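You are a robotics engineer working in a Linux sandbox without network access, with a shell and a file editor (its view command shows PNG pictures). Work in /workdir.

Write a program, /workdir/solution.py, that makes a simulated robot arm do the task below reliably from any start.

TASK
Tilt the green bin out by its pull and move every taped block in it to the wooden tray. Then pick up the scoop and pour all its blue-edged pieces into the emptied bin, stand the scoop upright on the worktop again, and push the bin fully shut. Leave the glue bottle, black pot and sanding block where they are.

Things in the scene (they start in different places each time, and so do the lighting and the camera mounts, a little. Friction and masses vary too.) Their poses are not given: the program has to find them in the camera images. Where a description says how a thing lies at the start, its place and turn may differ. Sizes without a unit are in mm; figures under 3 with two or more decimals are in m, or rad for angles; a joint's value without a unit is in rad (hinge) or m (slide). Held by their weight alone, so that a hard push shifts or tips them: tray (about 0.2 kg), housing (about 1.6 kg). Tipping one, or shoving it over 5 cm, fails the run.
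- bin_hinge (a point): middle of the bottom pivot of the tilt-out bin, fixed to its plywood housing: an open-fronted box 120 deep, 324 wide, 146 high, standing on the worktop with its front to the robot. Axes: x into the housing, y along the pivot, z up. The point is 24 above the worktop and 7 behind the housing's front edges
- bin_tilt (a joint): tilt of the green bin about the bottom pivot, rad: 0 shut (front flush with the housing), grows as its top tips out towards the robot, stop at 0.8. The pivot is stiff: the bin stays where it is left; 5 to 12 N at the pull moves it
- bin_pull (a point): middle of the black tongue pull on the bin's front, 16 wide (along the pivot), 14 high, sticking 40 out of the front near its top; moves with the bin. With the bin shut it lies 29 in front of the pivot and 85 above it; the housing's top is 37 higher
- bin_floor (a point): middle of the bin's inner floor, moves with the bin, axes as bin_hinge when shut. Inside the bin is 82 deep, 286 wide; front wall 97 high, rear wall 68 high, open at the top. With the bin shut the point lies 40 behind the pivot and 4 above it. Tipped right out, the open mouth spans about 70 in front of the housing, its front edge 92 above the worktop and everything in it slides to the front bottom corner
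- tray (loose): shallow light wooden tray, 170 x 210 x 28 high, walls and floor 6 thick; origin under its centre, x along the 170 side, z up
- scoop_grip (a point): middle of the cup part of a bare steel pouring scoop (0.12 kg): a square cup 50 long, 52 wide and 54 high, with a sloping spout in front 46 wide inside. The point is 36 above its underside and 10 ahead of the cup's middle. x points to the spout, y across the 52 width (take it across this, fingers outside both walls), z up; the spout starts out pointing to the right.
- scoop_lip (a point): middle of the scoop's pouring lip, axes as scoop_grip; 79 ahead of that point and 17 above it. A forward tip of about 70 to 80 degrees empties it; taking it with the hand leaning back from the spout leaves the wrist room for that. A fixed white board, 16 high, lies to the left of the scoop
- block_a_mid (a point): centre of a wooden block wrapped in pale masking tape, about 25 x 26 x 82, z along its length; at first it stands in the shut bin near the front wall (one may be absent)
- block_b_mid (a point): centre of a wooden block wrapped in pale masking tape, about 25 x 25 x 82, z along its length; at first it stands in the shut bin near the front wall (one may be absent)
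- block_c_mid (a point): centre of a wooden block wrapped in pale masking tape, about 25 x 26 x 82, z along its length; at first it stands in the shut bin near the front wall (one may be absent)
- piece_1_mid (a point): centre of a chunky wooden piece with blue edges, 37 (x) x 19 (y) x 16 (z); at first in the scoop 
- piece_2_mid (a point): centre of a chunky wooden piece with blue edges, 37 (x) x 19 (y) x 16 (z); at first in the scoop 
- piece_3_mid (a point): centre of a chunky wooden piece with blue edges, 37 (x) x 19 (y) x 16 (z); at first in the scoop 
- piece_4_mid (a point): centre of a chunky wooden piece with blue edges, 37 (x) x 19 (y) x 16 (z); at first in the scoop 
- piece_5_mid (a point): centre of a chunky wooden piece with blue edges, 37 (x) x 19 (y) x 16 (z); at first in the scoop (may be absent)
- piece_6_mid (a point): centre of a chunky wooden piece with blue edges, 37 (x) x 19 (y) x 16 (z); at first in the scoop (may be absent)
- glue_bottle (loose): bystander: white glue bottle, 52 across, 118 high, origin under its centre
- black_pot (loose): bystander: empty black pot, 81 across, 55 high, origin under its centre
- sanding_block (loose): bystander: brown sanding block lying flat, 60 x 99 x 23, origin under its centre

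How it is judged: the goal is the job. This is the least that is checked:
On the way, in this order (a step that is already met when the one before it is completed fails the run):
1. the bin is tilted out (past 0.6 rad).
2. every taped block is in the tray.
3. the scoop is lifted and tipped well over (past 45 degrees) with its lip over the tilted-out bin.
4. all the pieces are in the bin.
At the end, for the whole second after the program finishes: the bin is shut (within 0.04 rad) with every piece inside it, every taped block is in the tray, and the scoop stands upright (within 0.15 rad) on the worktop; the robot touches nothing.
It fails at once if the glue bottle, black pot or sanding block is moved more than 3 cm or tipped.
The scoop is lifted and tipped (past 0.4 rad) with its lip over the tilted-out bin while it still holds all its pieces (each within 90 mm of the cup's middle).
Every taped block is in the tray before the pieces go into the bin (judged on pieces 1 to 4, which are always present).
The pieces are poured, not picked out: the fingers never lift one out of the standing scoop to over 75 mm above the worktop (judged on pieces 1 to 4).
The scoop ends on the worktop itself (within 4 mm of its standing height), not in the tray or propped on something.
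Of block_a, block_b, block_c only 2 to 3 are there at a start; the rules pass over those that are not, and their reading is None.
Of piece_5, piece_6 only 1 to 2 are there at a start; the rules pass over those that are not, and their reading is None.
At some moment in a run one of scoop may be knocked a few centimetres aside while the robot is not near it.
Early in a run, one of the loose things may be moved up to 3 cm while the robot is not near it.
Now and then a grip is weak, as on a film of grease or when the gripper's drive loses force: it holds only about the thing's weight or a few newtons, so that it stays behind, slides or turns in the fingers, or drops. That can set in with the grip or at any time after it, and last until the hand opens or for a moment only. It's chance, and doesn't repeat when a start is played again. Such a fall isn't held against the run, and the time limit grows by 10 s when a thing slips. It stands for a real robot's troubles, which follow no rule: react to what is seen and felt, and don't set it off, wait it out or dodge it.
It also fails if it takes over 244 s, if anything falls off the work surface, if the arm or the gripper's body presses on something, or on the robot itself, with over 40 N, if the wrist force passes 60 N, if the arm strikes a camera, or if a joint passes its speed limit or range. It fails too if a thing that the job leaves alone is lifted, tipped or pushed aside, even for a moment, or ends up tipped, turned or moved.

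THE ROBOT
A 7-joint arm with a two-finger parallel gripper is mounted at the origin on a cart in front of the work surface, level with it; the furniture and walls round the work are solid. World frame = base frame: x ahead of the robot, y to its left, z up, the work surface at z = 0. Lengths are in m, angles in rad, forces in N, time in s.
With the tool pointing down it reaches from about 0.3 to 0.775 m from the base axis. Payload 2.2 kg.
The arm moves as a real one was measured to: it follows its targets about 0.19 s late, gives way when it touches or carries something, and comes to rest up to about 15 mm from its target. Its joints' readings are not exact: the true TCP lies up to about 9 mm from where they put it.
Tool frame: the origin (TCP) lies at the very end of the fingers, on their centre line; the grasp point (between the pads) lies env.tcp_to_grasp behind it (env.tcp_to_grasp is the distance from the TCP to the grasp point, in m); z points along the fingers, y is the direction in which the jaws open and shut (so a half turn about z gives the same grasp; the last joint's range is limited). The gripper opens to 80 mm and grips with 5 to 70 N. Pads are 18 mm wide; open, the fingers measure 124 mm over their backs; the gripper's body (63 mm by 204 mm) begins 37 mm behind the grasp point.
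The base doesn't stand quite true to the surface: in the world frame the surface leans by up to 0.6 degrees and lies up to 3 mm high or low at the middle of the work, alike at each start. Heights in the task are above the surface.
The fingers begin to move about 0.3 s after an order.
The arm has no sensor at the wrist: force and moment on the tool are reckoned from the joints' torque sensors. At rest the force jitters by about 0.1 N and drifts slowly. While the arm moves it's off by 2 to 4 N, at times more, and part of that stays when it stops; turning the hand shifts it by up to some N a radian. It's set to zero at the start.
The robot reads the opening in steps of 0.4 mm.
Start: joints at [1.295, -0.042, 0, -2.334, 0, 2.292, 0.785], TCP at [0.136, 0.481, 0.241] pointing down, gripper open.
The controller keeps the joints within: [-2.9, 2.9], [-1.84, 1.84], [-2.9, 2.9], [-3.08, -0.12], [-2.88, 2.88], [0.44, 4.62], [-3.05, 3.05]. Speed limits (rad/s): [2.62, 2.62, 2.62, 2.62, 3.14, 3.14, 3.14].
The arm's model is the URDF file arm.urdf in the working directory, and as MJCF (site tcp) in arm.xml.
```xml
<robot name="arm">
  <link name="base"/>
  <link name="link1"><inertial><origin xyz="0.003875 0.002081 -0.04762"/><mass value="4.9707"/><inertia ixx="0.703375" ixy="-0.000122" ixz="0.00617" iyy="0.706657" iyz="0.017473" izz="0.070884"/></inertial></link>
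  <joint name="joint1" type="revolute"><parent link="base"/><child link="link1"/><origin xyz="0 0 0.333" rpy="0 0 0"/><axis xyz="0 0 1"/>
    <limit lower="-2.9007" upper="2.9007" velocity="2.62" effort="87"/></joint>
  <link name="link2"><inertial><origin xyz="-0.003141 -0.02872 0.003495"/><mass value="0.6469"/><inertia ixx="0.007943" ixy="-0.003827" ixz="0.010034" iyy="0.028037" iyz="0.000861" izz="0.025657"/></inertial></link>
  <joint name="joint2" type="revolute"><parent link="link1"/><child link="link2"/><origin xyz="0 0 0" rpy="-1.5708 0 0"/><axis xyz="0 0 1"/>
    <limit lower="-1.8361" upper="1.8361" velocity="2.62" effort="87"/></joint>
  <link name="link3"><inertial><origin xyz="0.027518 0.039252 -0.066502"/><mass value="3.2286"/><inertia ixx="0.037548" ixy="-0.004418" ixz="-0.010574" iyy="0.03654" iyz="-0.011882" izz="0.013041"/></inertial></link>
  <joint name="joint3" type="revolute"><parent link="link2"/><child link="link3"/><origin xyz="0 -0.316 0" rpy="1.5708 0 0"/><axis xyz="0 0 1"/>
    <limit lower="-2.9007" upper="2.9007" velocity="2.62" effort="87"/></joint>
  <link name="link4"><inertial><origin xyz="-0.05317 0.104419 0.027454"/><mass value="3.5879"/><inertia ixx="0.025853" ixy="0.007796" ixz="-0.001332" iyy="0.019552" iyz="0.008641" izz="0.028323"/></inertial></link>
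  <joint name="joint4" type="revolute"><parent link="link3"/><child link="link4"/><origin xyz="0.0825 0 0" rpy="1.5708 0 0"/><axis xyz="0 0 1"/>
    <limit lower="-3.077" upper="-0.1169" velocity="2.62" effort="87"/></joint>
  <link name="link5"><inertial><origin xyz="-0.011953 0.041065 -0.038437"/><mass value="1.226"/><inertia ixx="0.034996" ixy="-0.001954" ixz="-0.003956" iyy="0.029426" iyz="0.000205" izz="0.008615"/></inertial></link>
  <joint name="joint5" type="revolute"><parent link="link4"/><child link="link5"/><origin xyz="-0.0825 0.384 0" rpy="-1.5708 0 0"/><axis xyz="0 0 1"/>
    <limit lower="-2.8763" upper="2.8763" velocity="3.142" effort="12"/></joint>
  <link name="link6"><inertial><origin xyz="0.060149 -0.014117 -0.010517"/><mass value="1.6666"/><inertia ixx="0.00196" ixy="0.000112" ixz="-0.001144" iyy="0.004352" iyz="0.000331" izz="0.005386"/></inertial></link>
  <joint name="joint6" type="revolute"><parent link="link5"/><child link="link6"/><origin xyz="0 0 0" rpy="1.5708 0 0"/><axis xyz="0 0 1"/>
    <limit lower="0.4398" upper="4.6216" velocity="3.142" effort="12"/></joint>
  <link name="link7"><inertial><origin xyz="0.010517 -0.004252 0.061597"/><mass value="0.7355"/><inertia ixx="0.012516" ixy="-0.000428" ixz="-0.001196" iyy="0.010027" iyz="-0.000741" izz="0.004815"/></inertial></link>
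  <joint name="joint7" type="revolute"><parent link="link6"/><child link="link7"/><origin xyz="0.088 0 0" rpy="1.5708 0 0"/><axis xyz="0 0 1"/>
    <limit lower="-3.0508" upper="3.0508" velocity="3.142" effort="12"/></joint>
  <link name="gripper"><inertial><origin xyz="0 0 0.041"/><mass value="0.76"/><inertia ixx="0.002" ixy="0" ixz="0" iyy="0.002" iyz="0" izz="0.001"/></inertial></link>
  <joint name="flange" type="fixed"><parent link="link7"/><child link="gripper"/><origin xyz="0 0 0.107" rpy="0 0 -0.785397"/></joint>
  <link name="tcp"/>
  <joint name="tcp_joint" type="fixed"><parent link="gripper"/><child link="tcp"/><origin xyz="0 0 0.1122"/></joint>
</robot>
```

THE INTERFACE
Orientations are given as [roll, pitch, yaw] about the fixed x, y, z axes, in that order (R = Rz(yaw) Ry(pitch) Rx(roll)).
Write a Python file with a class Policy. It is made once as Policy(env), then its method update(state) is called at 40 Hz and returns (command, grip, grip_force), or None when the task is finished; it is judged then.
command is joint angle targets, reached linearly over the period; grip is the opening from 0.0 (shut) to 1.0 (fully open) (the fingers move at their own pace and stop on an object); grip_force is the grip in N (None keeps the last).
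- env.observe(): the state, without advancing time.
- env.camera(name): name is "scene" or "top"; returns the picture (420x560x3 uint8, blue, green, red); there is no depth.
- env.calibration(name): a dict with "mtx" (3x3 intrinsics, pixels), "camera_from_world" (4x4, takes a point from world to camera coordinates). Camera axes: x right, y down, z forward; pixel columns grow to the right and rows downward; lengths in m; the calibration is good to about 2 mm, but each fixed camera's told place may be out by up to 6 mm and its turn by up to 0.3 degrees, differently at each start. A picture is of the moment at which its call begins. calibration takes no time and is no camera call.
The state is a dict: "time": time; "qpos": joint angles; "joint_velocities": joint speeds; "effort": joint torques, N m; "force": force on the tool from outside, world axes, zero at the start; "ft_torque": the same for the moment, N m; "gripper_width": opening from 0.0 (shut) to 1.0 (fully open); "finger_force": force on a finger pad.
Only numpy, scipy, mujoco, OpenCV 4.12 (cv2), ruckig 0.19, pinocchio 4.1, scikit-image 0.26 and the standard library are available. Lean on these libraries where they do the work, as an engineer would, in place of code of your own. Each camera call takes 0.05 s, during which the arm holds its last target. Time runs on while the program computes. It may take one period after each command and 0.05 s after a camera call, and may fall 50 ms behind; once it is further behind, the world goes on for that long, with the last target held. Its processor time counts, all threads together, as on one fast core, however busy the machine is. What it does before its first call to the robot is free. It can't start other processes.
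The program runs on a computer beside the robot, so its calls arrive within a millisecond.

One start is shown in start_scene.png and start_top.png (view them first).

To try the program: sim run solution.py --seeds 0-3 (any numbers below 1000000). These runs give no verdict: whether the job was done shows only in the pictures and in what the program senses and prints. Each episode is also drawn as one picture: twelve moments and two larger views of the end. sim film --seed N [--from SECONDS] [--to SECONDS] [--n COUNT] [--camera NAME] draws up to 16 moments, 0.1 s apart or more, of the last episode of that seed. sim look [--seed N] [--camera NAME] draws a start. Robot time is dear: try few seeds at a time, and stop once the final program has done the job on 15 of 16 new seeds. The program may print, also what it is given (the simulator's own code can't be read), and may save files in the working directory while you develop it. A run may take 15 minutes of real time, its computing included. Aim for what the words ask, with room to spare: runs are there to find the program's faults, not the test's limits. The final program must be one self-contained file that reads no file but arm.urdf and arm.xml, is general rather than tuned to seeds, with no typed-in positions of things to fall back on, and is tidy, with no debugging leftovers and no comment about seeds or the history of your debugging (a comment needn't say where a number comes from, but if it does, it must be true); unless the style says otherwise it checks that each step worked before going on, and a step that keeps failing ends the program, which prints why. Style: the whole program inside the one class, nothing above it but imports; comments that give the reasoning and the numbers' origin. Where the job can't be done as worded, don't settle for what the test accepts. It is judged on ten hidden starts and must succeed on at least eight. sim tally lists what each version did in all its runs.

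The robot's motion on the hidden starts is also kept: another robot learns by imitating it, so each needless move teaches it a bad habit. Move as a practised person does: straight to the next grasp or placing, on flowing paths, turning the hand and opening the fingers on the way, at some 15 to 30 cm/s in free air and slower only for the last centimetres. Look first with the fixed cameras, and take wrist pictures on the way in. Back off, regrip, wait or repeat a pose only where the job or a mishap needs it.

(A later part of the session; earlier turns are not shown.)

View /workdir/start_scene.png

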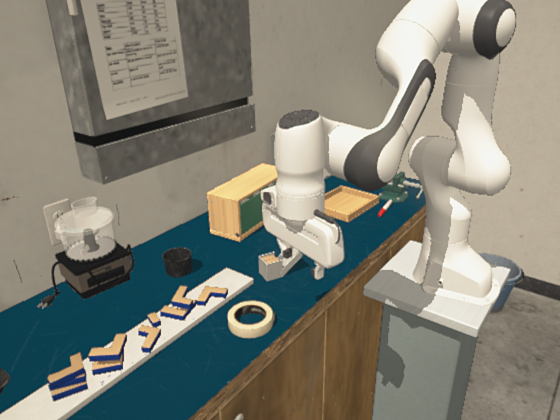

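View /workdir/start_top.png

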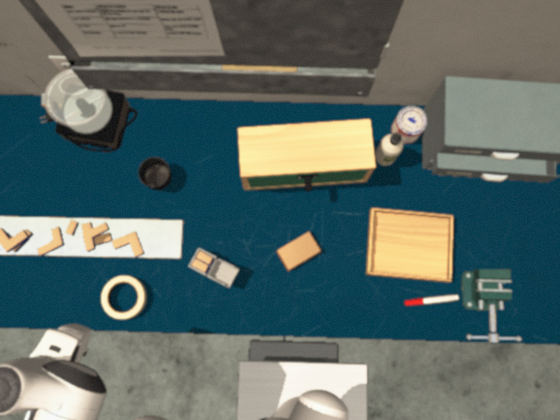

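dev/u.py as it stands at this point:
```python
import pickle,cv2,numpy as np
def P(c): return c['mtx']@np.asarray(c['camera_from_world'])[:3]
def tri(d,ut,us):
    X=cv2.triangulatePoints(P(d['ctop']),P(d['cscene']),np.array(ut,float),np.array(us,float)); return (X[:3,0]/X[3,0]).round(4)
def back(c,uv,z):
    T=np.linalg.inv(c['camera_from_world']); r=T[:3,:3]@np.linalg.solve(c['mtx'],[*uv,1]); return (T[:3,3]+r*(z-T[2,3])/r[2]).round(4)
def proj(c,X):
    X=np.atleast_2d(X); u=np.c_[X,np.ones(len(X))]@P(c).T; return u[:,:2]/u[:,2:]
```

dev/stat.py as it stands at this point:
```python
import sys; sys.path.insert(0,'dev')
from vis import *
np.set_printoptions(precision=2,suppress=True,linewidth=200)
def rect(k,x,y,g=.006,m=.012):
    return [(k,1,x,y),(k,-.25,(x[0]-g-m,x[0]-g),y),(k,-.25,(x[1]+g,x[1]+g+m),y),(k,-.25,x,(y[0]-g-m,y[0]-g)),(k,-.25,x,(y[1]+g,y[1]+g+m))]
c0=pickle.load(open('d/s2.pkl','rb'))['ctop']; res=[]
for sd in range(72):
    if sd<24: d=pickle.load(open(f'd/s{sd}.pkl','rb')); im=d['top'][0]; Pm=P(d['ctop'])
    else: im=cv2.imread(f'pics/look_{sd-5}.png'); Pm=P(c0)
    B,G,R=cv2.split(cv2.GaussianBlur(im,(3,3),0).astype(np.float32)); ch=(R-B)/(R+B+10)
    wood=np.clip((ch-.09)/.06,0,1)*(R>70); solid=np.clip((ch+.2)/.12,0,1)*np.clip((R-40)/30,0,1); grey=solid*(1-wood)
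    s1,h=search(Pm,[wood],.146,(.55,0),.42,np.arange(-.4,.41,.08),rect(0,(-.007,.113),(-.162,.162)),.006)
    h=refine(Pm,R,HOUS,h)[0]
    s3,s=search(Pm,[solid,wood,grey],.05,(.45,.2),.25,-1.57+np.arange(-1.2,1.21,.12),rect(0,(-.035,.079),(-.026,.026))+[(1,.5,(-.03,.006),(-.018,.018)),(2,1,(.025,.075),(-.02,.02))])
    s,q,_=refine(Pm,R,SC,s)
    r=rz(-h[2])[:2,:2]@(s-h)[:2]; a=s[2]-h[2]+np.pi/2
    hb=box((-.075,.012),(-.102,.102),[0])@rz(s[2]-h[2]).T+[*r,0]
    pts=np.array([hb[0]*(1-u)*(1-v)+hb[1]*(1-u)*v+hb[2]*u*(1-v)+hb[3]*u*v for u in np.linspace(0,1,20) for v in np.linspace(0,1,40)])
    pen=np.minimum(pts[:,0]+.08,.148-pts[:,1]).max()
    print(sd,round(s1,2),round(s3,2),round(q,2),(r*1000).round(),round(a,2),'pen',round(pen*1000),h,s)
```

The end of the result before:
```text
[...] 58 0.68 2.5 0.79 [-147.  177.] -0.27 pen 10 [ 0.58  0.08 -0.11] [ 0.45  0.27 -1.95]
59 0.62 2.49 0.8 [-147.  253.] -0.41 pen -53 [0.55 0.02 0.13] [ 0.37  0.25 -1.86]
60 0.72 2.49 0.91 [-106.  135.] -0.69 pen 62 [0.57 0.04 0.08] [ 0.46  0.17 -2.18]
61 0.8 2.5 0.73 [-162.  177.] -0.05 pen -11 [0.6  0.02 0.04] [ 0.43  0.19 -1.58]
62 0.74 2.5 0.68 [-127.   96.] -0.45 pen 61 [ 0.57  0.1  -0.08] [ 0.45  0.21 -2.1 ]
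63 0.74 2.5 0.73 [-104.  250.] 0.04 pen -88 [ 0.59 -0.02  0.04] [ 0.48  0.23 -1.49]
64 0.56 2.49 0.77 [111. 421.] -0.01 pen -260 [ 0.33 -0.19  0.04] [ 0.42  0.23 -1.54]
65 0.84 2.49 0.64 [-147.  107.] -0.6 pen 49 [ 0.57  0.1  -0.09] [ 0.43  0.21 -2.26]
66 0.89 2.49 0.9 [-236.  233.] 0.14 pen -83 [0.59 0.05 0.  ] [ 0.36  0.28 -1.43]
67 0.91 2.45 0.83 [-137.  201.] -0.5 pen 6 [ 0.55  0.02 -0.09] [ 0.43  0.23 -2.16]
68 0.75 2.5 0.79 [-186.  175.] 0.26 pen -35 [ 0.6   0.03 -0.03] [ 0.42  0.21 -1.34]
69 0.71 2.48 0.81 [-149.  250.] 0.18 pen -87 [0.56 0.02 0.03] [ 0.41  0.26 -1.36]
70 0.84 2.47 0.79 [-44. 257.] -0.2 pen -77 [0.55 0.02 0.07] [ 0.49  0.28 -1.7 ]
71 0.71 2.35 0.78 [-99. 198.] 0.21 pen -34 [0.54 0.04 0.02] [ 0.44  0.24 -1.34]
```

```bash
cd /workdir; cat > solution.py <<'E'
import itertools

import cv2
import numpy as np
import pinocchio as pin
from scipy.ndimage import map_coordinates


class Policy:
    DT = 0.025

    JOINT_K = np.array([40, 30, 50, 25, 35, 25, 10.0])
    JOINT_D = np.array([5.8, 7.6, 6.7, 5.7, 3.8, 2.0, 1.35])
    FLANGE_K = np.array([400, 400, 400, 15, 15, 15.0])
    FLANGE_D = np.array([37, 37, 37, 2, 2, 2.0])
    FRICTION = np.array([0.68, 0.97, 0.55, 0.82, 0.88, 0.79, 0.32])
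    ARMATURE = np.array([0.175, 0.14, 0.111, 0.136, 0.0451, 0.0313, 0.0281])
    DELAY = 4

    HOUSING = ((-0.007, 0.113), (-0.162, 0.162), (0.0, 0.146))
    BIN = ((-0.007, 0.084), (-0.146, 0.146), (0.0, 0.101))
    TRAY = ((-0.085, 0.085), (-0.105, 0.105), (0.0, 0.028))
    CUP = ((-0.035, 0.015), (-0.026, 0.026), (0.0, 0.054))
    SPOUT_END = ((0.079, -0.026, 0.053), (0.079, 0.026, 0.053), (0.068, -0.026, 0.067), (0.068, 0.026, 0.067))
    PIVOT_HEIGHT = 0.024
    FULL_TILT = 0.8

    PULL_GRASP = np.array([-0.035, 0.0, 0.086])
    BLOCK_GRASP = np.array([0.016, 0.0, 0.068])
    BLOCK_LEAN = 0.31
    SCOOP_GRASP = np.array([-0.001, 0.0, 0.040])
    SCOOP_LEAN = 0.47

    class Failure(Exception):
        """A step that cannot be completed."""

    def __init__(self, env):
        self.env = env
        self.model = pin.buildModelFromUrdf("arm.urdf")
        self.model.armature = self.ARMATURE
        self.data = self.model.createData()
        self.tcp = self.model.getFrameId("tcp")
        self.flange = self.model.getFrameId("gripper")
        self.opening, self.squeeze = 0.08, 30.0
        self.push = np.zeros(3)
        self.bias = np.zeros(7)
        self.yielding = False
        self.strokes = []
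        self.offset = np.zeros(3)
        self.scoop_shape = np.vstack([self._corners(self.CUP), self.SPOUT_END])
        self.job = self._job()

    def update(self, state):
        self.state = state
        try:
            return next(self.job, None)
        except self.Failure as why:
            print(f"Stopped: {why}")
            return None

    def _note(self, *a):
        pass

    # ------------------------------------------------------------------ job

    def _job(self):
        self.q = np.array(self.state["qpos"])
        self.qd = np.zeros(7)
        self.base = self.goal = self._fk(self.q)
        self.plan = [(self.q, self.base[0])] * (self.DELAY + 1)
        calibration = self.env.calibration("top")
        self.camera = calibration["mtx"] @ np.asarray(calibration["camera_from_world"])[:3]
        self.tilt = 0.0

        self._look()
        self._find_housing()
        self._find_tray()
        self._find_scoop()
        self._map_worktop()
        if self._scoop_grasp(self.scoop, self.FULL_TILT)[0] < 0.012:
            spot = self._scoop_spot(0.04)
            yield from self._take_scoop()
            yield from self._stand_scoop(spot)
        yield from self._open_bin()
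        yield from self._move_blocks()
        yield from self._take_scoop()
        spot = self._scoop_spot(0.012)
        yield from self._pour()
        yield from self._stand_scoop(spot)
        yield from self._shut_bin()
        yield from self._rest(0.2)
        self._look()

    def _take_pull(self, lean, squeeze):
        rot = self._hand(self.housing[2], lean)
        grasp = self._in_bin(self.PULL_GRASP) + self.offset
        self.opening, self.squeeze = 0.052, squeeze
        way_in = self._hand(self.housing[2], min(lean, 0.55))[:, 2]
        yield from self._move(grasp - 0.09 * way_in, rot, until=0.7)
        yield from self._move(grasp, rot, speed=0.09)
        yield from self._grip(0.016)

    def _swing(self, tilt, lean, until=1.0):
        tilt0, lean0 = self.tilt, self._lean(self.goal[1])
        yield from self._follow(
            lambda s: (self._in_bin(self.PULL_GRASP, tilt0 + s * (tilt - tilt0)),
                       self._hand(self.housing[2], lean0 + s * (lean - lean0))), 2.0, until)

    def _open_bin(self):
        yield from self._take_pull(0.27, 25.0)
        self._look()
        self._find_housing(self.housing)
        self._learn_offset(self._in_bin(self.PULL_GRASP))
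        start, _ = self._fk(self.state["qpos"])
        origin = self._in_bin(self.PULL_GRASP)
        axes = self._turn(self.housing[2])
        tilt0, lean0, load = self.tilt, self._lean(self.goal[1]), 0.0
        grid = np.linspace(-0.1, 1.0, 45)
        drop = [origin[2] - self._in_bin(self.PULL_GRASP, a)[2] for a in grid]
        rot0 = self.goal[1]
        for i in range(1, 161):
            here, _ = self._fk(self.state["qpos"])
            moved = axes.T @ (here - start)
            now = max(np.interp(-moved[2], drop, grid), tilt0)
            wanted = tilt0 + (0.77 - tilt0) * self._ease(min(i / 90, 1))
            load = np.clip(load + 40 * self.DT * (wanted - now), 0, 16)
            aim = (wanted + now) / 2
            self.base = self.goal = (start + self._in_bin(self.PULL_GRASP, aim) - origin,
                                     self._hand(self.housing[2], lean0 + (0.55 - lean0) * min(1, wanted / 0.45)))
            self.push = axes @ np.array([-0.3 * (1 - now / 0.8), 0, -1]) * (load + 5 * min(1, i / 12))
            yield self._tick()
            if i > 80 and now > 0.76:
                break
        self._note("pulled", i, now, load, moved)
        self.tilt = now
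        self._look()
        self._find_housing(self.housing)
        self._find_tilt()
        yield from self._release(0.046)
        self._look()
        self._find_housing(self.housing)
        self._find_tilt()

    def _shut_bin(self):
        yield from self._take_pull(1.0, 70.0)
        self._look()
        yield from self._swing(-0.1, 0.2)
        yield from self._rest(0.3)
        self._look()
        self._find_housing(self.housing)
        yield from self._release(0.046)
        self._look()
        yield from self._back_off(0.08)

    def _move_blocks(self):
        blocks = self._find_blocks()
        slots = list(np.linspace(-1, 1, len(blocks)) * (0.052 if len(blocks) > 2 else 0.035))
        yield from self._back_off(0.05, until=0.45)
        while blocks:
            y = min(blocks)
            rot = self._hand(self.housing[2], self.BLOCK_LEAN)
            grasp = self._in_bin(self.BLOCK_GRASP + [0, y, 0]) + self.offset
            way_out = -self._hand(self.housing[2], 0.5)[:, 2]
            self.opening, self.squeeze = 0.046, 12.0
            yield from self._move(grasp + 0.08 * way_out, rot, until=0.7)
            yield from self._move(grasp, rot, speed=0.09)
            yield from self._grip(0.025)
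            self.yielding = False
            yield from self._move(grasp + 0.125 * way_out, rot, speed=0.14, until=0.55)
            yield from self._lay_block(slots.pop(0))
            self._look()
            self._find_tray()
            self._find_scoop()
            self._find_housing(self.housing)
            self._find_tilt()
            self._map_worktop()
            blocks = self._find_blocks()
            yield from self._move(self.goal[0] + [0, 0, 0.12], self.goal[1], until=0.45)

    def _lay_block(self, slot):
        centre = self._place(self.tray, [0, slot, 0.006]) + self.offset
        yaw = np.clip(np.arctan2(centre[1], centre[0]), self.tray[2] - 0.3, self.tray[2] + 0.3)
        rot = self._hand(yaw, self.BLOCK_LEAN)
        edge = centre + self._turn(yaw) @ [0.041, 0, 0]
        arm = self.BLOCK_GRASP - [-0.001, 0, 0.004]
        held = lambda a: edge + self._turn(yaw, a) @ arm
        tilt = self.tilt
        yield from self._move(held(tilt) + [0, 0, 0.085], rot, until=0.62)
        yield from self._move(held(tilt), rot, speed=0.1, until=0.65)
        self.yielding = True
        yield from self._follow(lambda s: (held(tilt + s * (np.pi / 2 - tilt)), rot), 0.9)
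        yield from self._release(0.046)

    def _take_scoop(self):
        clearance, grasp, rot = self._scoop_grasp(self.scoop, self.tilt)
        self._note("scoop grasp", clearance)
        self.opening, self.squeeze = 0.08, 40.0
        grasp = grasp + self.offset
        yield from self._move(grasp - 0.11 * rot[:, 2], rot, until=0.85)
        self._look()
        self._find_scoop()
        clearance, grasp, rot = self._scoop_grasp(self.scoop, self.tilt)
        grasp = grasp + self.offset
        yield from self._move(grasp, rot, speed=0.1)
        self._look()
        yield from self._grip(0.052)
        self._look()
        self.yielding = False

    def _pour(self):
        pos, rot = self.goal
        yield from self._move(pos - 0.135 * rot[:, 2], rot, speed=0.13, until=0.6)
        yaw = self.housing[2] - np.pi / 2
        over = self._place(self.housing, [-0.04, 0.06, 0.18]) + self.offset
        yield from self._move(over, self._scoop_hand(yaw), speed=0.14, until=0.8)
        yield from self._move(over, self._scoop_hand(yaw, 0.7), turn=0.7, until=0.6)
        yield from self._move(over, self._scoop_hand(yaw, 1.42), turn=0.4)
        yield from self._rest(0.3)
        self._look()
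        yield from self._move(over, self._scoop_hand(yaw), turn=0.9, until=0.6)

    def _stand_scoop(self, spot):
        rot = self._scoop_hand(spot[2])
        stand = self._place(spot, self.SCOOP_GRASP) + self.offset
        if self.goal[0][2] < 0.1:
            yield from self._move(self.goal[0] + [0, 0, 0.04], self.goal[1], speed=0.08, until=0.5)
            yield from self._move(stand + [0, 0, 0.04], rot, speed=0.14, until=0.6)
        else:
            yield from self._move(stand - 0.125 * rot[:, 2], rot, until=0.6)
        yield from self._move(stand - [0, 0, 0.003], rot, speed=0.09, until=0.8)
        self.yielding = True
        yield from self._rest(0.05)
        yield from self._release(0.08)
        self.scoop = spot
        self._look()
        yield from self._back_off(0.11, until=0.5)

    def _learn_offset(self, seen):
        pos, rot = self._fk(self.state["qpos"])
        jaws = rot[:, 1] * [1, 1, 0]
        self.offset = self.offset + jaws * (jaws @ (pos - seen - self.offset))
        self._note("offset", self.offset * 1000)

    # ------------------------------------------------------------- planning

    def _scoop_hand(self, yaw, tip=0.0, roll=0.0):
        return (self._turn(yaw) @ pin.rpy.rotate("x", roll) @ self._hand(0, self.SCOOP_LEAN - tip)
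                @ np.diag([-1.0, -1.0, 1.0]))

    def _body_clearance(self, pos, rot, tilt):
        body = np.array(list(itertools.product((-0.0315, 0, 0.0315), np.linspace(-0.102, 0.102, 18), (-0.037, -0.06, -0.085))))
        points = (body @ rot.T + pos - self._place(self.housing, [0, 0, 0])) @ self._turn(self.housing[2])
        in_bin = (points - [0, 0, self.PIVOT_HEIGHT]) @ self._turn(0, tilt)
        return min(self._box_distance(points, self.HOUSING), self._box_distance(in_bin, self.BIN))

    def _scoop_grasp(self, scoop, tilt):
        pos = self._place(scoop, self.SCOOP_GRASP)
        options = []
        for skew, roll in ((0, 0), (0.15, 0), (-0.15, 0), (0.15, 0.12), (-0.15, 0.12), (0.3, 0.15), (-0.3, 0.15)):
            rot = self._scoop_hand(scoop[2] + skew, roll=roll)
            options.append((self._body_clearance(pos, rot, tilt), pos, rot))
            if options[-1][0] > 0.012:
                break
        return max(options, key=lambda option: option[0])

    def _scoop_spot(self, margin):
        yaw = self.housing[2] - np.pi / 2
        rot = self._scoop_hand(yaw)
        outline = np.array([[x, y, 0] for x in np.linspace(-0.035, 0.079, 7) for y in (-0.026, 0, 0.026)]
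                           + [[0, -0.052, 0], [0, 0.052, 0]]) @ self._turn(yaw).T
        steps = np.arange(-0.2, 0.201, 0.01)
        shifts = np.array(list(itertools.product(steps, steps)))
        spots = self.scoop[:2] + shifts[np.argsort(np.hypot(*shifts.T))]
        points = spots[:, None] + outline[:, :2]
        room = map_coordinates(self.room, (points.T - self.room_origin[:, None, None]) / 0.004, order=0).min(0)
        local = (points - self.housing[:2]) @ self._turn(self.housing[2])[:2, :2]
        aside = ((local[..., 1] > 0.12) | (local[..., 0] < -0.225)).all(1)
        for x, y in spots[(room > 0.018) & aside & (np.hypot(*spots.T) > 0.4)]:
            spot = np.array([x, y, yaw])
            if self._body_clearance(self._place(spot, self.SCOOP_GRASP), rot, self.FULL_TILT) > margin:
                self._note("spot", spot)
                return spot
        raise self.Failure("there is no clear place to stand the scoop")

    # --------------------------------------------------------------- vision

    def _look(self):
        picture = cv2.GaussianBlur(self.env.camera("top"), (3, 3), 0.6).astype(np.float32)
        self.blue, self.green, self.red = cv2.split(picture)
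        self.warmth = (self.red - self.blue) / (self.red + self.blue + 10)

    def _ramp(self, values, low, high):
        return np.clip((values - low) / (high - low), 0, 1)

    def _project(self, points):
        pixels = points @ self.camera[:, :3].T + self.camera[:, 3]
        return pixels[..., :2] / pixels[..., 2:]

    def _sample(self, image, points):
        pixels = self._project(points)
        return map_coordinates(image, [pixels[..., 1], pixels[..., 0]], order=1)

    def _rectify(self, image, origin, across, down, size):
        homography = self.camera @ np.array([[*across, 0], [*down, 0], [*origin, 1]]).T
        return cv2.warpPerspective(image, homography, size, flags=cv2.INTER_LINEAR | cv2.WARP_INVERSE_MAP)

    def _blank(self, image, points, grow=3):
        mask = np.zeros(image.shape, np.uint8)
        hull = cv2.convexHull(np.round(self._project(points)).astype(np.int32))
        cv2.fillConvexPoly(mask, hull, 1)
        cv2.polylines(mask, [hull], True, 1, grow)
        return image * (1 - mask)

    def _rectangle(self, x, y):
        near, far = 0.006, 0.018
        return [(0, 1, x, y), (0, -0.25, (x[0] - far, x[0] - near), y), (0, -0.25, (x[1] + near, x[1] + far), y),
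                (0, -0.25, x, (y[0] - far, y[0] - near)), (0, -0.25, x, (y[1] + near, y[1] + far))]

    def _search(self, images, patches, centre, reach, yaws, step):
        n = 2 * int(reach / step) + 1
        best = (-np.inf, None)
        for yaw in yaws:
            ex, ey, _ = self._turn(yaw).T * step
            origin = np.array(centre) - (ex + ey) * (n // 2)
            views = [self._rectify(image, origin, ex, ey, (n, n)) for image in images]
            score = 0
            for k, weight, x, y in patches:
                size = (round((x[1] - x[0]) / step) | 1, round((y[1] - y[0]) / step) | 1)
                mean = cv2.blur(views[k], size, borderType=cv2.BORDER_CONSTANT)
                score = score + weight * np.roll(mean, (-round(sum(y) / 2 / step), -round(sum(x) / 2 / step)), (0, 1))
            j, i = np.unravel_index(np.argmax(score), score.shape)
            if score[j, i] > best[0]:
                best = (score[j, i], np.array([*(origin + i * ex + j * ey)[:2], yaw]))
        return best

    def _fit_outline(self, shape, pose, reaches=(5, 3, 2)):
        pose = np.array(pose)
        for reach in reaches:
            corners = shape @ self._turn(pose[2]).T
            centre = np.array([pose[0], pose[1], 0])
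            pixels = self._project(corners + centre)
            hull = cv2.convexHull(pixels.astype(np.float32), returnPoints=False)[:, 0]
            points, normals = [], []
            for a, b in zip(hull, np.roll(hull, -1)):
                side = pixels[b] - pixels[a]
                length = np.hypot(*side)
                if length > 6:
                    s = np.linspace(2 / length, 1 - 2 / length, int(length / 1.5))[:, None]
                    points.append(corners[a] + s * (corners[b] - corners[a]))
                    normals.append(np.tile([side[1] / length, -side[0] / length], (len(s), 1)))
            points, normals = np.vstack(points), np.vstack(normals)
            pixels = self._project(points + centre)
            out = np.arange(-reach - 1, reach + 1.1, 0.5)
            scan = pixels[:, None] + out[:, None] * normals[:, None]
            profile = map_coordinates(self.red, [scan[..., 1], scan[..., 0]], order=1)
            fall = profile[:, :-4] - profile[:, 4:]
            peak = np.clip(fall - 0.6 * fall.max(1, keepdims=True), 0, None)
            miss = peak @ out[2:-2] / (peak.sum(1) + 1e-9)
            found = fall.max(1) > 20
            moves = (np.array([1, 0, 0]), np.array([0, 1, 0]), np.cross([0, 0, 1], points), )
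            jacobian = np.stack([((self._project(points + centre + 1e-4 * d) - pixels) * normals).sum(1) / 1e-4
                                 for d in moves] + [np.ones(len(points))], 1)
            change = np.zeros(4)
            for _ in range(5):
                weighted = jacobian.T * (found / (1 + ((miss - jacobian @ change) / 0.6) ** 2))
                change = np.linalg.solve(weighted @ jacobian + np.diag([1e3, 1e3, 1, 3]), weighted @ miss)
            pose += change[:3]
        return pose, np.mean(found & (np.abs(miss - jacobian @ change) < 1))

    def _find_housing(self, guess=None):
        if guess is None:
            wood = self._ramp(self.warmth, 0.04, 0.09) * (self.red > 120)
            score, guess = self._search([wood], self._rectangle(*self.HOUSING[:2]), (0.55, 0, 0.146), 0.42,
                                        np.arange(-0.4, 0.41, 0.08), 0.006)
            self._note("housing score", score)
            if score < 0.6:
                raise self.Failure("the housing is not in sight")
        lid = self._corners(self.HOUSING[:2] + ((0.146,),))
        self.housing, match = self._fit_outline(lid, guess, (8, 5, 3, 2))
        self._note("housing", self.housing, match)

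    def _find_tray(self):
        wood = self._ramp(self.warmth, 0.06, 0.12) * (self.red > 60)
        wood = self._blank(wood, self._place(self.housing, self._corners(self.HOUSING)))
        score, guess = self._search([wood], self._rectangle(*self.TRAY[:2]), (0.5, -0.15, 0.028), 0.35,
                                    np.arange(-0.6, 0.61, 0.1), 0.006)
        pose, match = self._fit_outline(self._corners(self.TRAY), guess)
        self._note("tray", pose, score, match)
        if score > 0.7:
            self.tray = pose

    def _find_scoop(self):
        wood = self._ramp(self.warmth, 0.1, 0.16) * (self.red > 70)
        solid = self._ramp(self.warmth, -0.2, -0.08) * self._ramp(self.red, 40, 70)
        patches = self._rectangle((-0.035, 0.079), self.CUP[1]) + [
            (1, 0.5, (-0.03, 0.006), (-0.018, 0.018)), (2, 1, (0.025, 0.075), (-0.02, 0.02))]
        score, guess = self._search([solid, wood, solid * (1 - wood)], patches, (0.45, 0.2, 0.05), 0.25,
                                    -np.pi / 2 + np.arange(-1.2, 1.21, 0.15), 0.004)
        pose, match = self._fit_outline(self.scoop_shape, guess)
        self._note("scoop", pose, score, match)
        if score > 2:
            self.scoop = pose

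    def _map_worktop(self):
        taken = (self.warmth > -0.1).astype(np.uint8)
        taken = self._blank(taken, self._place(self.scoop, self.scoop_shape), 5)
        self.room_origin = np.array([0.1, -0.6])
        view = self._rectify(1 - taken, (*self.room_origin, 0.015), (0, 0.004, 0), (0.004, 0, 0), (300, 190))
        view = cv2.medianBlur(view, 3)
        self.room = cv2.distanceTransform(view, cv2.DIST_L2, 3) * 0.004

    def _find_tilt(self):
        tilts = np.arange(-0.1, 1.0, 0.01)
        ys = np.linspace(0.106, 0.14, 12)
        rim = np.array([[-0.005, y, 0.1] for y in np.r_[-ys, ys]])
        points = np.array([self._in_bin(rim, a) for a in tilts])
        greenness = self._sample(self.green - self.blue - 2 * np.clip(self.red - self.green, 0, None), points)
        profile = np.percentile(greenness, 60, axis=1)
        self.tilt = float(tilts[np.argmax(profile[:-8] - profile[8:]) + 1])
        self._note("tilt", self.tilt)

    def _find_blocks(self):
        ys = np.arange(-0.141, 0.1411, 0.001)
        tops = np.array([[[x, y, 0.086] for y in ys] for x in (0.008, 0.012, 0.016, 0.02)])
        profile = self._sample(self.red, self._in_bin(tops)).mean(0)
        dark = np.percentile(profile, 30)
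        pale = profile > dark + max(30, 0.4 * (profile.max() - dark))
        ends = np.flatnonzero(np.diff(np.r_[0, pale, 0])).reshape(-1, 2)
        blocks = [float(ys[a:b].mean()) for a, b in ends if b - a > 14]
        self._note("blocks", np.array(blocks), ends[:, 1] - ends[:, 0], dark, profile.max())
        return blocks

    # ------------------------------------------------------------- geometry

    @staticmethod
    def _corners(box):
        return np.array(list(itertools.product(*box)), float)

    @staticmethod
    def _box_distance(points, box):
        low, high = np.array(box).T
        out = np.maximum(low - points, points - high)
        return np.min(np.linalg.norm(np.maximum(out, 0), axis=1) + np.minimum(out.max(1), 0))

    @staticmethod
    def _turn(yaw, tilt=0.0):
        return pin.rpy.rpyToMatrix(0.0, -float(tilt), float(yaw))

    def _hand(self, yaw, lean):
        return self._turn(yaw, lean) @ np.diag([1.0, -1.0, -1.0])

    @staticmethod
    def _lean(rot):
        return np.arcsin(rot[2, 0])

    def _place(self, pose, points):
        return np.asarray(points) @ self._turn(pose[2]).T + [pose[0], pose[1], 0]

    def _in_bin(self, points, tilt=None):
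        tilted = np.asarray(points) @ self._turn(0, self.tilt if tilt is None else tilt).T
        return self._place(self.housing, tilted + [0, 0, self.PIVOT_HEIGHT])

    # --------------------------------------------------------------- motion

    @staticmethod
    def _ease(t):
        return t ** 3 * (10 - 15 * t + 6 * t * t)

    def _fk(self, q):
        pin.framesForwardKinematics(self.model, self.data, np.asarray(q))
        frame = self.data.oMf[self.tcp]
        return frame.translation - self.env.tcp_to_grasp * frame.rotation[:, 2], frame.rotation.copy()

    def _jacobian(self, q, frame):
        return pin.computeFrameJacobian(self.model, self.data, q, frame, pin.LOCAL_WORLD_ALIGNED)

    def _ik(self, pos, rot):
        q = self.q.copy()
        posture = np.array([0, 0, 1.0, 0, 0.35, 0, 0])
        for i in range(3):
            at, facing = self._fk(q)
            error = np.r_[pos - at, pin.log3(rot @ facing.T)]
            u, s, vt = np.linalg.svd(self._jacobian(q, self.tcp))
            q += vt[:6].T @ (s / (s * s + 1e-4) * (u.T @ error))
            if i == 0:
                swivel = vt[6]
                travel = np.linalg.norm(error[:3]) / 0.1 + np.linalg.norm(error[3:]) / 0.4
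                q -= swivel * min(travel, 0.1) * (swivel @ (posture * q)) / (swivel @ (posture * swivel) + 0.1)
        return np.clip(q, self.model.lowerPositionLimit + 0.08, self.model.upperPositionLimit - 0.08)

    def _tick(self):
        pos, rot = self.base
        for stroke in list(self.strokes):
            stroke["t"] = min(1.0, stroke["t"] + self.DT / stroke["duration"])
            (pos0, rot0), (pos1, rot1) = stroke["start"], stroke["path"](self._ease(stroke["t"]))
            pos, rot = pos + pos1 - pos0, rot1 @ rot0.T @ rot
            if stroke["t"] == 1 and stroke is self.strokes[0]:
                self.strokes.pop(0)
                self.base = (pos, pin.exp3(pin.log3(rot)))
        qd = (self._ik(pos, rot) - self.q) / self.DT
        qd /= max(1.0, np.max(np.abs(qd) / (0.65 * self.model.velocityLimit)))
        qdd = np.clip((qd - self.qd) / self.DT, -5, 5)
        self.q, self.qd = self.q + qd * self.DT, qd
        self.plan = self.plan[1:] + [(self.q, pos)]

        jacobian = self._jacobian(self.q, self.flange)
        stiffness = np.diag(self.JOINT_K) + jacobian.T * self.FLANGE_K @ jacobian
        damping = np.diag(self.JOINT_D) + jacobian.T * self.FLANGE_D @ jacobian
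        torque = (pin.crba(self.model, self.data, self.q) @ qdd + damping @ qd + self.FRICTION * np.tanh(qd / 0.015)
                  + self._jacobian(self.q, self.tcp)[:3].T @ self.push)
        if not self.yielding:
            error = stiffness @ np.clip(self.plan[0][0] - self.state["qpos"], -0.02, 0.02)
            self.bias = np.clip(self.bias + 1.5 * self.DT * error, -2.5, 2.5)
            torque += 0.6 * error
        command = self.q + np.linalg.solve(stiffness, torque + self.bias)
        command = np.clip(command, self.model.lowerPositionLimit + 0.02, self.model.upperPositionLimit - 0.02)
        return command, self.opening / 0.08, self.squeeze

    def _follow(self, path, duration, until=1.0):
        stroke = {"path": path, "start": path(0.0), "duration": duration, "t": 0.0}
        (pos0, rot0), (pos1, rot1) = stroke["start"], path(1.0)
        self.goal = (self.goal[0] + pos1 - pos0, rot1 @ rot0.T @ self.goal[1])
        self.strokes.append(stroke)
        while stroke["t"] < until:
            yield self._tick()

    def _move(self, pos, rot, speed=0.18, turn=0.8, until=1.0):
        pos0, rot0 = self.goal
        shift, spin = pos - pos0, pin.log3(rot @ rot0.T)
        duration = max(np.linalg.norm(shift) / speed, np.linalg.norm(spin) / turn, 0.6)
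        yield from self._follow(lambda s: (pos0 + s * shift, pin.exp3(s * spin) @ rot0), duration, until)

    def _back_off(self, distance, until=1.0):
        pos, rot = self.goal
        yield from self._move(pos - distance * rot[:, 2], rot, speed=0.14, until=until)

    def _rest(self, seconds):
        while self.strokes:
            yield self._tick()
        for _ in range(round(seconds / self.DT)):
            yield self._tick()

    def _width(self):
        return self.state["gripper_width"] * 0.08

    def _grip(self, width):
        self.opening = 0.0
        self._note("arrive", (self._fk(self.state["qpos"])[0] - self.goal[0]) * 1000)
        for i in range(60):
            self.yielding = i > 12
            if i == 12:
                self._note("settled", (self._fk(self.state["qpos"])[0] - self.goal[0]) * 1000)
            yield self._tick()
            if self.state["finger_force"] > 0.8 * self.squeeze or self._width() < width - 0.008:
                break
        yield from self._rest(0.05)
        self._note("grip", self._width() * 1000, self.state["finger_force"], (self._fk(self.state["qpos"])[0] - self.goal[0]) * 1000)

    def _release(self, opening):
        self.opening = opening
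        pos, rot = self._fk(self.state["qpos"])
        self._note("release", (pos - self.goal[0]) * 1000)
        self.push = np.zeros(3)
        yield from self._move(pos, self.goal[1], until=0.0)
        self.strokes[-1]["duration"] = 0.3
        for _ in range(40):
            yield self._tick()
            if self._width() > opening - 0.008:
                break
        self.yielding = False
E
cat > dev/wrap.py <<'E'

import pickle as _pk, hashlib as _h, sys as _sys
_Base = Policy
class Policy(_Base):
    def __init__(s, env):
        s.L=[]; s.pics=[]; s.notes=[]
        class E:
            tcp_to_grasp=env.tcp_to_grasp
            calibration=staticmethod(env.calibration); observe=staticmethod(env.observe)
            @staticmethod
            def camera(n):
                im=env.camera(n); s.pics.append(dict(t=s.state['time'],cam=n,im=im,st=s.state,housing=getattr(s,'housing',None),tilt=getattr(s,'tilt',0),offset=s.offset,scoop=getattr(s,'scoop',None),tray=getattr(s,'tray',None),who=s.who())); return im
        super().__init__(E)
        np.set_printoptions(precision=3,suppress=True,linewidth=200)
    def who(s):
        f=_sys._getframe(); n=[]
        while f: n.append(f.f_code.co_name); f=f.f_back
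        return [x for x in n if x.startswith('_') and x not in('_look','_job','_tick')][:3]
    def _note(s,*a):
        s.notes.append('%.2f '%s.state['time']+' '.join('%.3f'%x if isinstance(x,(float,np.floating)) else str(x) for x in a))
    def _tick(s):
        r=super()._tick()
        s.L.append(dict(s.state,cmd=r[0],qd=s.q,p=s.plan[0][1],pm=s._fk(s.state['qpos'])[0],g=s.opening,sq=s.squeeze,y=s.yielding,who=s.who(),push=s.push,bias=s.bias)); return r
    def update(s,st):
        try: r=super().update(st)
        except Exception:
            import traceback; print(traceback.format_exc()); r=None
        if r is None:
            ct=s.env.calibration('top'); n=_h.md5(np.asarray(ct['camera_from_world']).tobytes()).hexdigest()[:6]; print('ID',n)
            s.env.camera('top'); s.env.camera('scene')
            _pk.dump(dict(log=s.L,pics=s.pics,notes=s.notes,ctop=ct,cscene=s.env.calibration('scene')),open(f'/workdir/d/r_{n}.pkl','wb'))
        return r
E
cat > dev/go.sh <<'E'
#!/bin/bash
cd /workdir; cat solution.py dev/wrap.py $2 > dev/devrun.py
sim run dev/devrun.py --seeds $1 | tee d/last.log
python3 - <<'P'
import re,os
for s,h in re.findall(r'seed (\d+): (?:(?!seed \d+:).)*?ID (\w+)',open('d/last.log').read(),re.S): os.rename(f'd/r_{h}.pkl',f'd/r{s}.pkl')
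P
E
chmod +x dev/go.sh
cat > dev/kin.py <<'E'
# dry run: ideal arm, frozen start picture
import sys; sys.path.insert(0,'dev'); sys.path.insert(0,'.')
from u import *
import solution,time
np.set_printoptions(precision=2,suppress=True,linewidth=200)
for sd in range(24):
    d=pickle.load(open(f'd/s{sd}.pkl','rb'))
    class E:
        tcp_to_grasp=.0088
        calibration=lambda n:d['c'+n]; camera=lambda n:d[n][0]
    class Pp(solution.Policy):
        nb=[[-.1,0,.1],[0,.1],[.1],[]]
        def _find_blocks(s): s.nb=s.nb[:]; return s.nb.pop(0)
        def _find_tilt(s): s.tilt=.78
        def _find_scoop(s):
            if not hasattr(s,'scoop'): super()._find_scoop()
        def _map_worktop(s):
            if not hasattr(s,'room'): super()._map_worktop()
        def _note(s,*a):
            if a[0] in('spot','scoop grasp','housing score'): s.n.append(np.round(a[1],3))
    p=Pp(E); p.n=[]; st=dict(d['st']); Q=[];err=[]
    while True:
        r=p.update(st)
        if r is None: break
        st=dict(st,qpos=p.plan[1][0],gripper_width=max(r[1],.3),finger_force=100,time=len(Q)*.025); Q.append(p.q); err.append(np.linalg.norm(p._fk(p.q)[0]-p.plan[-1][1]))
    Q=np.array(Q); V=abs(np.diff(Q,axis=0))*40
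    print(sd,len(Q)/40,Q.min(0),Q.max(0),V.max(0),round(max(err)*1000,1),p.tray,*p.n)
E
python3 dev/kin.py
```

```text
/workdir/solution.py:454: RuntimeWarning: invalid value encountered in arcsin
  return np.arcsin(rot[2, 0])
Traceback (most recent call last):
  File "/workdir/dev/kin.py", line 23, in <module>
    r=p.update(st)
  File "/workdir/solution.py", line 56, in update
    return next(self.job, None)
  File "/workdir/solution.py", line 90, in _job
    yield from self._shut_bin()
  File "/workdir/solution.py", line 147, in _shut_bin
    yield from self._swing(-0.1, 0.2)
  File "/workdir/solution.py", line 105, in _swing
    yield from self._follow(
  File "/workdir/solution.py", line 525, in _follow
    yield self._tick()
          ~~~~~~~~~~^^
  File "/workdir/solution.py", line 500, in _tick
    qd = (self._ik(pos, rot) - self.q) / self.DT
          ~~~~~~~~^^^^^^^^^^
  File "/workdir/solution.py", line 483, in _ik
    u, s, vt = np.linalg.svd(self._jacobian(q, self.tcp))
               ~~~~~~~~~~~~~^^^^^^^^^^^^^^^^^^^^^^^^^^^^^
numpy.linalg.LinAlgError: SVD did not converge
```

```bash
cd /workdir; sed -i 's/self.goal = (self.goal\[0\] + pos1 - pos0, rot1 @ rot0.T @ self.goal\[1\])/self.goal = (self.goal[0] + pos1 - pos0, pin.Quaternion(rot1 @ rot0.T @ self.goal[1]).normalized().matrix())/; s/self.base = (pos, pin.exp3(pin.log3(rot)))/self.base = (pos, rot)/' solution.py; python3 dev/kin.py
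```

```text
0 40.75 [-0.89 -0.27 -0.52 -2.75 -2.77  1.86 -1.58] [ 1.29  0.63  0.93 -1.74  1.21  3.62  2.97] [1.7  1.1  1.7  0.93 2.04 1.65 2.04] 53.1 [ 0.46 -0.27  0.09] 0.914 0.02 [ 0.48  0.26 -1.69]
1 40.375 [-1.06 -0.24 -0.39 -2.68 -2.8   1.96 -1.55] [ 1.29  0.82  0.96 -1.95  0.96  3.57  2.97] [1.7  1.32 1.5  0.97 2.04 2.04 2.04] 80.2 [ 0.46 -0.26 -0.04] 0.947 0.012 [ 0.42  0.23 -1.47]
2 45.9 [-0.74 -0.04 -0.54 -2.7  -2.7   1.95 -1.52] [ 1.29  0.64  0.85 -1.88  1.2   3.53  2.97] [1.7  1.08 1.61 0.82 2.04 1.6  2.04] 41.9 [ 0.47 -0.26 -0.18] 0.923 [ 0.37  0.24 -1.67] 0.036 0.076 [ 0.37  0.24 -1.67]
3 41.125 [-1.31 -0.32 -0.34 -2.75 -2.8   1.92 -1.58] [ 1.29  0.88  1.   -1.97  0.93  3.58  2.97] [1.7  1.49 1.49 1.06 2.04 2.04 2.04] 92.5 [ 0.46 -0.3   0.01] 0.907 0.102 [ 0.41  0.24 -1.56]
4 40.725 [-0.98 -0.27 -0.38 -2.69 -2.8   2.   -1.52] [ 1.29  0.71  0.89 -1.92  1.07  3.56  2.97] [1.7  1.13 1.53 0.73 2.04 1.72 2.04] 67.4 [ 0.45 -0.27 -0.14] 0.94 0.054 [ 0.45  0.23 -1.68]
5 39.9 [-1.03 -0.28 -0.33 -2.76 -2.8   1.98 -1.53] [ 1.29  0.72  0.9  -1.94  1.05  3.57  2.97] [1.7  1.21 1.7  0.8  2.04 1.91 2.04] 67.7 [ 0.44 -0.24  0.02] 0.925 0.054 [ 0.43  0.21 -1.68]
6 40.275 [-0.98 -0.28 -0.36 -2.79 -2.8   2.06 -1.61] [ 1.29  0.62  0.98 -2.13  1.16  3.68  2.97] [1.7  1.09 1.7  0.74 2.04 1.98 2.04] 55.3 [ 0.48 -0.24 -0.07] 0.915 0.014 [ 0.36  0.27 -1.6 ]
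7 46.525 [-0.85 -0.04 -0.39 -2.71 -2.8   1.99 -1.54] [ 1.29  0.66  0.89 -1.95  1.14  3.58  2.97] [1.7  1.   1.66 0.77 2.04 1.75 2.04] 49.4 [ 0.49 -0.31  0.13] 0.943 [ 0.36  0.22 -1.64] 0.042 0.073 [ 0.36  0.22 -1.64]
8 47.675 [-0.82 -0.1  -0.33 -2.77 -2.8   1.99 -1.57] [ 1.29  0.65  0.94 -2.02  1.14  3.63  2.97] [1.7  0.97 1.7  0.77 2.04 1.85 2.04] 53.3 [ 0.49 -0.32 -0.05] 0.944 [ 0.31  0.26 -1.51] 0.033 0.082 [ 0.31  0.26 -1.51]
9 40.325 [-1.3  -0.31 -0.35 -2.73 -2.8   1.9  -1.58] [ 1.29  0.91  1.02 -1.95  0.91  3.57  2.97] [1.7  1.6  1.59 1.06 2.04 2.04 2.04] 94.9 [ 0.51 -0.26  0.16] 0.946 0.1 [ 0.4   0.25 -1.51]
10 41.55 [-0.91 -0.24 -0.32 -2.87 -2.8   2.05 -1.55] [ 1.29  0.67  0.91 -1.99  1.12  3.59  2.97] [1.7  1.26 1.67 0.67 2.04 1.7  2.04] 60.6 [ 0.43 -0.22 -0.06] 0.895 0.163 [ 0.34  0.28 -1.61]
11 40.2 [-1.07 -0.34 -0.75 -2.88 -2.8   2.02 -1.64] [ 1.29  0.57  1.04 -2.05  1.22  3.73  2.97] [1.7  1.48 1.7  0.84 2.04 1.96 2.04] 50.5 [ 0.45 -0.26 -0.15] 0.927 0.015 [ 0.41  0.25 -1.69]
12 46.8 [-0.91 -0.04 -1.1  -2.72 -1.01  1.82 -1.52] [ 1.39  0.88  0.22 -1.45  1.16  4.17  1.69] [1.7  1.4  1.7  1.12 2.04 2.04 2.04] 58.9 [ 0.44 -0.3  -0.16] 0.981 [ 0.54  0.3  -1.66] 0.019 0.044 [ 0.54  0.3  -1.66]
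13 45.6 [-0.9  -0.09 -0.28 -2.8  -2.8   2.04 -1.59] [ 1.29  0.65  0.96 -2.09  1.12  3.65  2.97] [1.7  1.19 1.7  0.87 2.04 2.04 2.04] 59.1 [ 0.45 -0.23  0.07] 0.915 [ 0.35  0.29 -1.51] 0.013 0.054 [ 0.35  0.29 -1.51]
14 40.2 [-1.06 -0.33 -1.4  -2.77 -2.79  1.86 -1.64] [ 1.44  0.86  0.79 -1.79  0.97  4.09  2.97] [1.7  1.7  1.7  1.39 2.04 2.04 2.04] 134.0 [ 0.45 -0.28  0.09] 0.906 0.018 [ 0.44  0.23 -1.48]
15 41.75 [-0.98 -0.24 -0.27 -2.75 -2.8   2.02 -1.55] [ 1.29  0.73  0.93 -2.01  1.04  3.6   2.97] [1.7  1.09 1.54 0.92 2.04 2.04 2.04] 68.7 [ 0.48 -0.29  0.13] 0.923 0.091 [ 0.38  0.24 -1.53]
16 41.35 [-1.11 -0.28 -0.24 -2.77 -2.8   2.   -1.62] [ 1.29  0.71  1.02 -2.15  1.05  3.68  2.97] [1.7  1.15 1.68 0.92 2.04 2.04 2.04] 72.6 [ 0.52 -0.26  0.13] 0.92 0.09 [ 0.35  0.29 -1.49]
17 46.15 [-0.92 -0.11 -0.53 -2.8  -2.8   2.   -1.61] [ 1.29  0.62  0.97 -2.12  1.21  3.67  2.97] [1.7  1.02 1.7  0.74 2.04 1.86 2.04] 51.1 [ 0.5  -0.27  0.14] 0.929 [ 0.34  0.29 -1.63] 0.037 0.074 [ 0.34  0.29 -1.63]
18 46.15 [-0.8  -0.08 -0.66 -2.73 -2.7   2.04 -1.56] [ 1.29  0.61  0.89 -1.98  1.25  3.58  2.97] [1.7  1.06 1.7  0.64 2.04 1.89 2.04] 39.8 [ 0.48 -0.26  0.03] 0.931 [ 0.33  0.24 -1.67] 0.03 0.079 [ 0.33  0.24 -1.67]
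19 41.25 [-0.82 -0.25 -0.59 -2.73 -2.74  2.   -1.57] [ 1.29  0.61  0.91 -2.01  1.23  3.61  2.97] [1.7  1.06 1.7  0.68 2.04 1.83 2.04] 46.0 [ 0.48 -0.26  0.02] 0.926 0.022 [ 0.34  0.28 -1.68]
20 41.55 [-1.05 -0.28 -0.37 -2.71 -2.8   2.03 -1.56] [ 1.29  0.71  0.94 -2.03  1.06  3.61  2.97] [1.7  1.03 1.6  0.9  2.04 2.04 2.04] 69.5 [ 0.49 -0.32  0.17] 0.887 0.093 [ 0.45  0.23 -1.62]
21 39.9 [-0.9  -0.24 -0.41 -2.65 -2.8   2.01 -1.47] [ 1.29  0.73  0.85 -1.8   1.03  3.51  2.97] [1.7  1.07 1.52 0.69 2.04 1.57 2.04] 70.1 [ 0.49 -0.22 -0.16] 0.916 0.067 [ 0.45  0.23 -1.67]
22 39.55 [-1.14 -0.28 -0.37 -2.71 -2.8   1.94 -1.58] [ 1.29  0.78  0.98 -1.94  1.    3.61  2.97] [1.7  1.26 1.53 0.99 2.04 2.04 2.04] 75.9 [ 0.46 -0.24  0.13] 0.917 0.02 [ 0.44  0.22 -1.54]
23 47.125 [-0.69 -0.05 -0.65 -2.67 -2.65  2.02 -1.54] [ 1.29  0.62  0.86 -1.92  1.26  3.54  2.97] [1.7  0.96 1.7  0.72 2.04 1.79 2.04] 38.3 [ 0.51 -0.28 -0.12] 0.936 [ 0.35  0.26 -1.67] 0.006 0.076 [ 0.35  0.26 -1.67]
```

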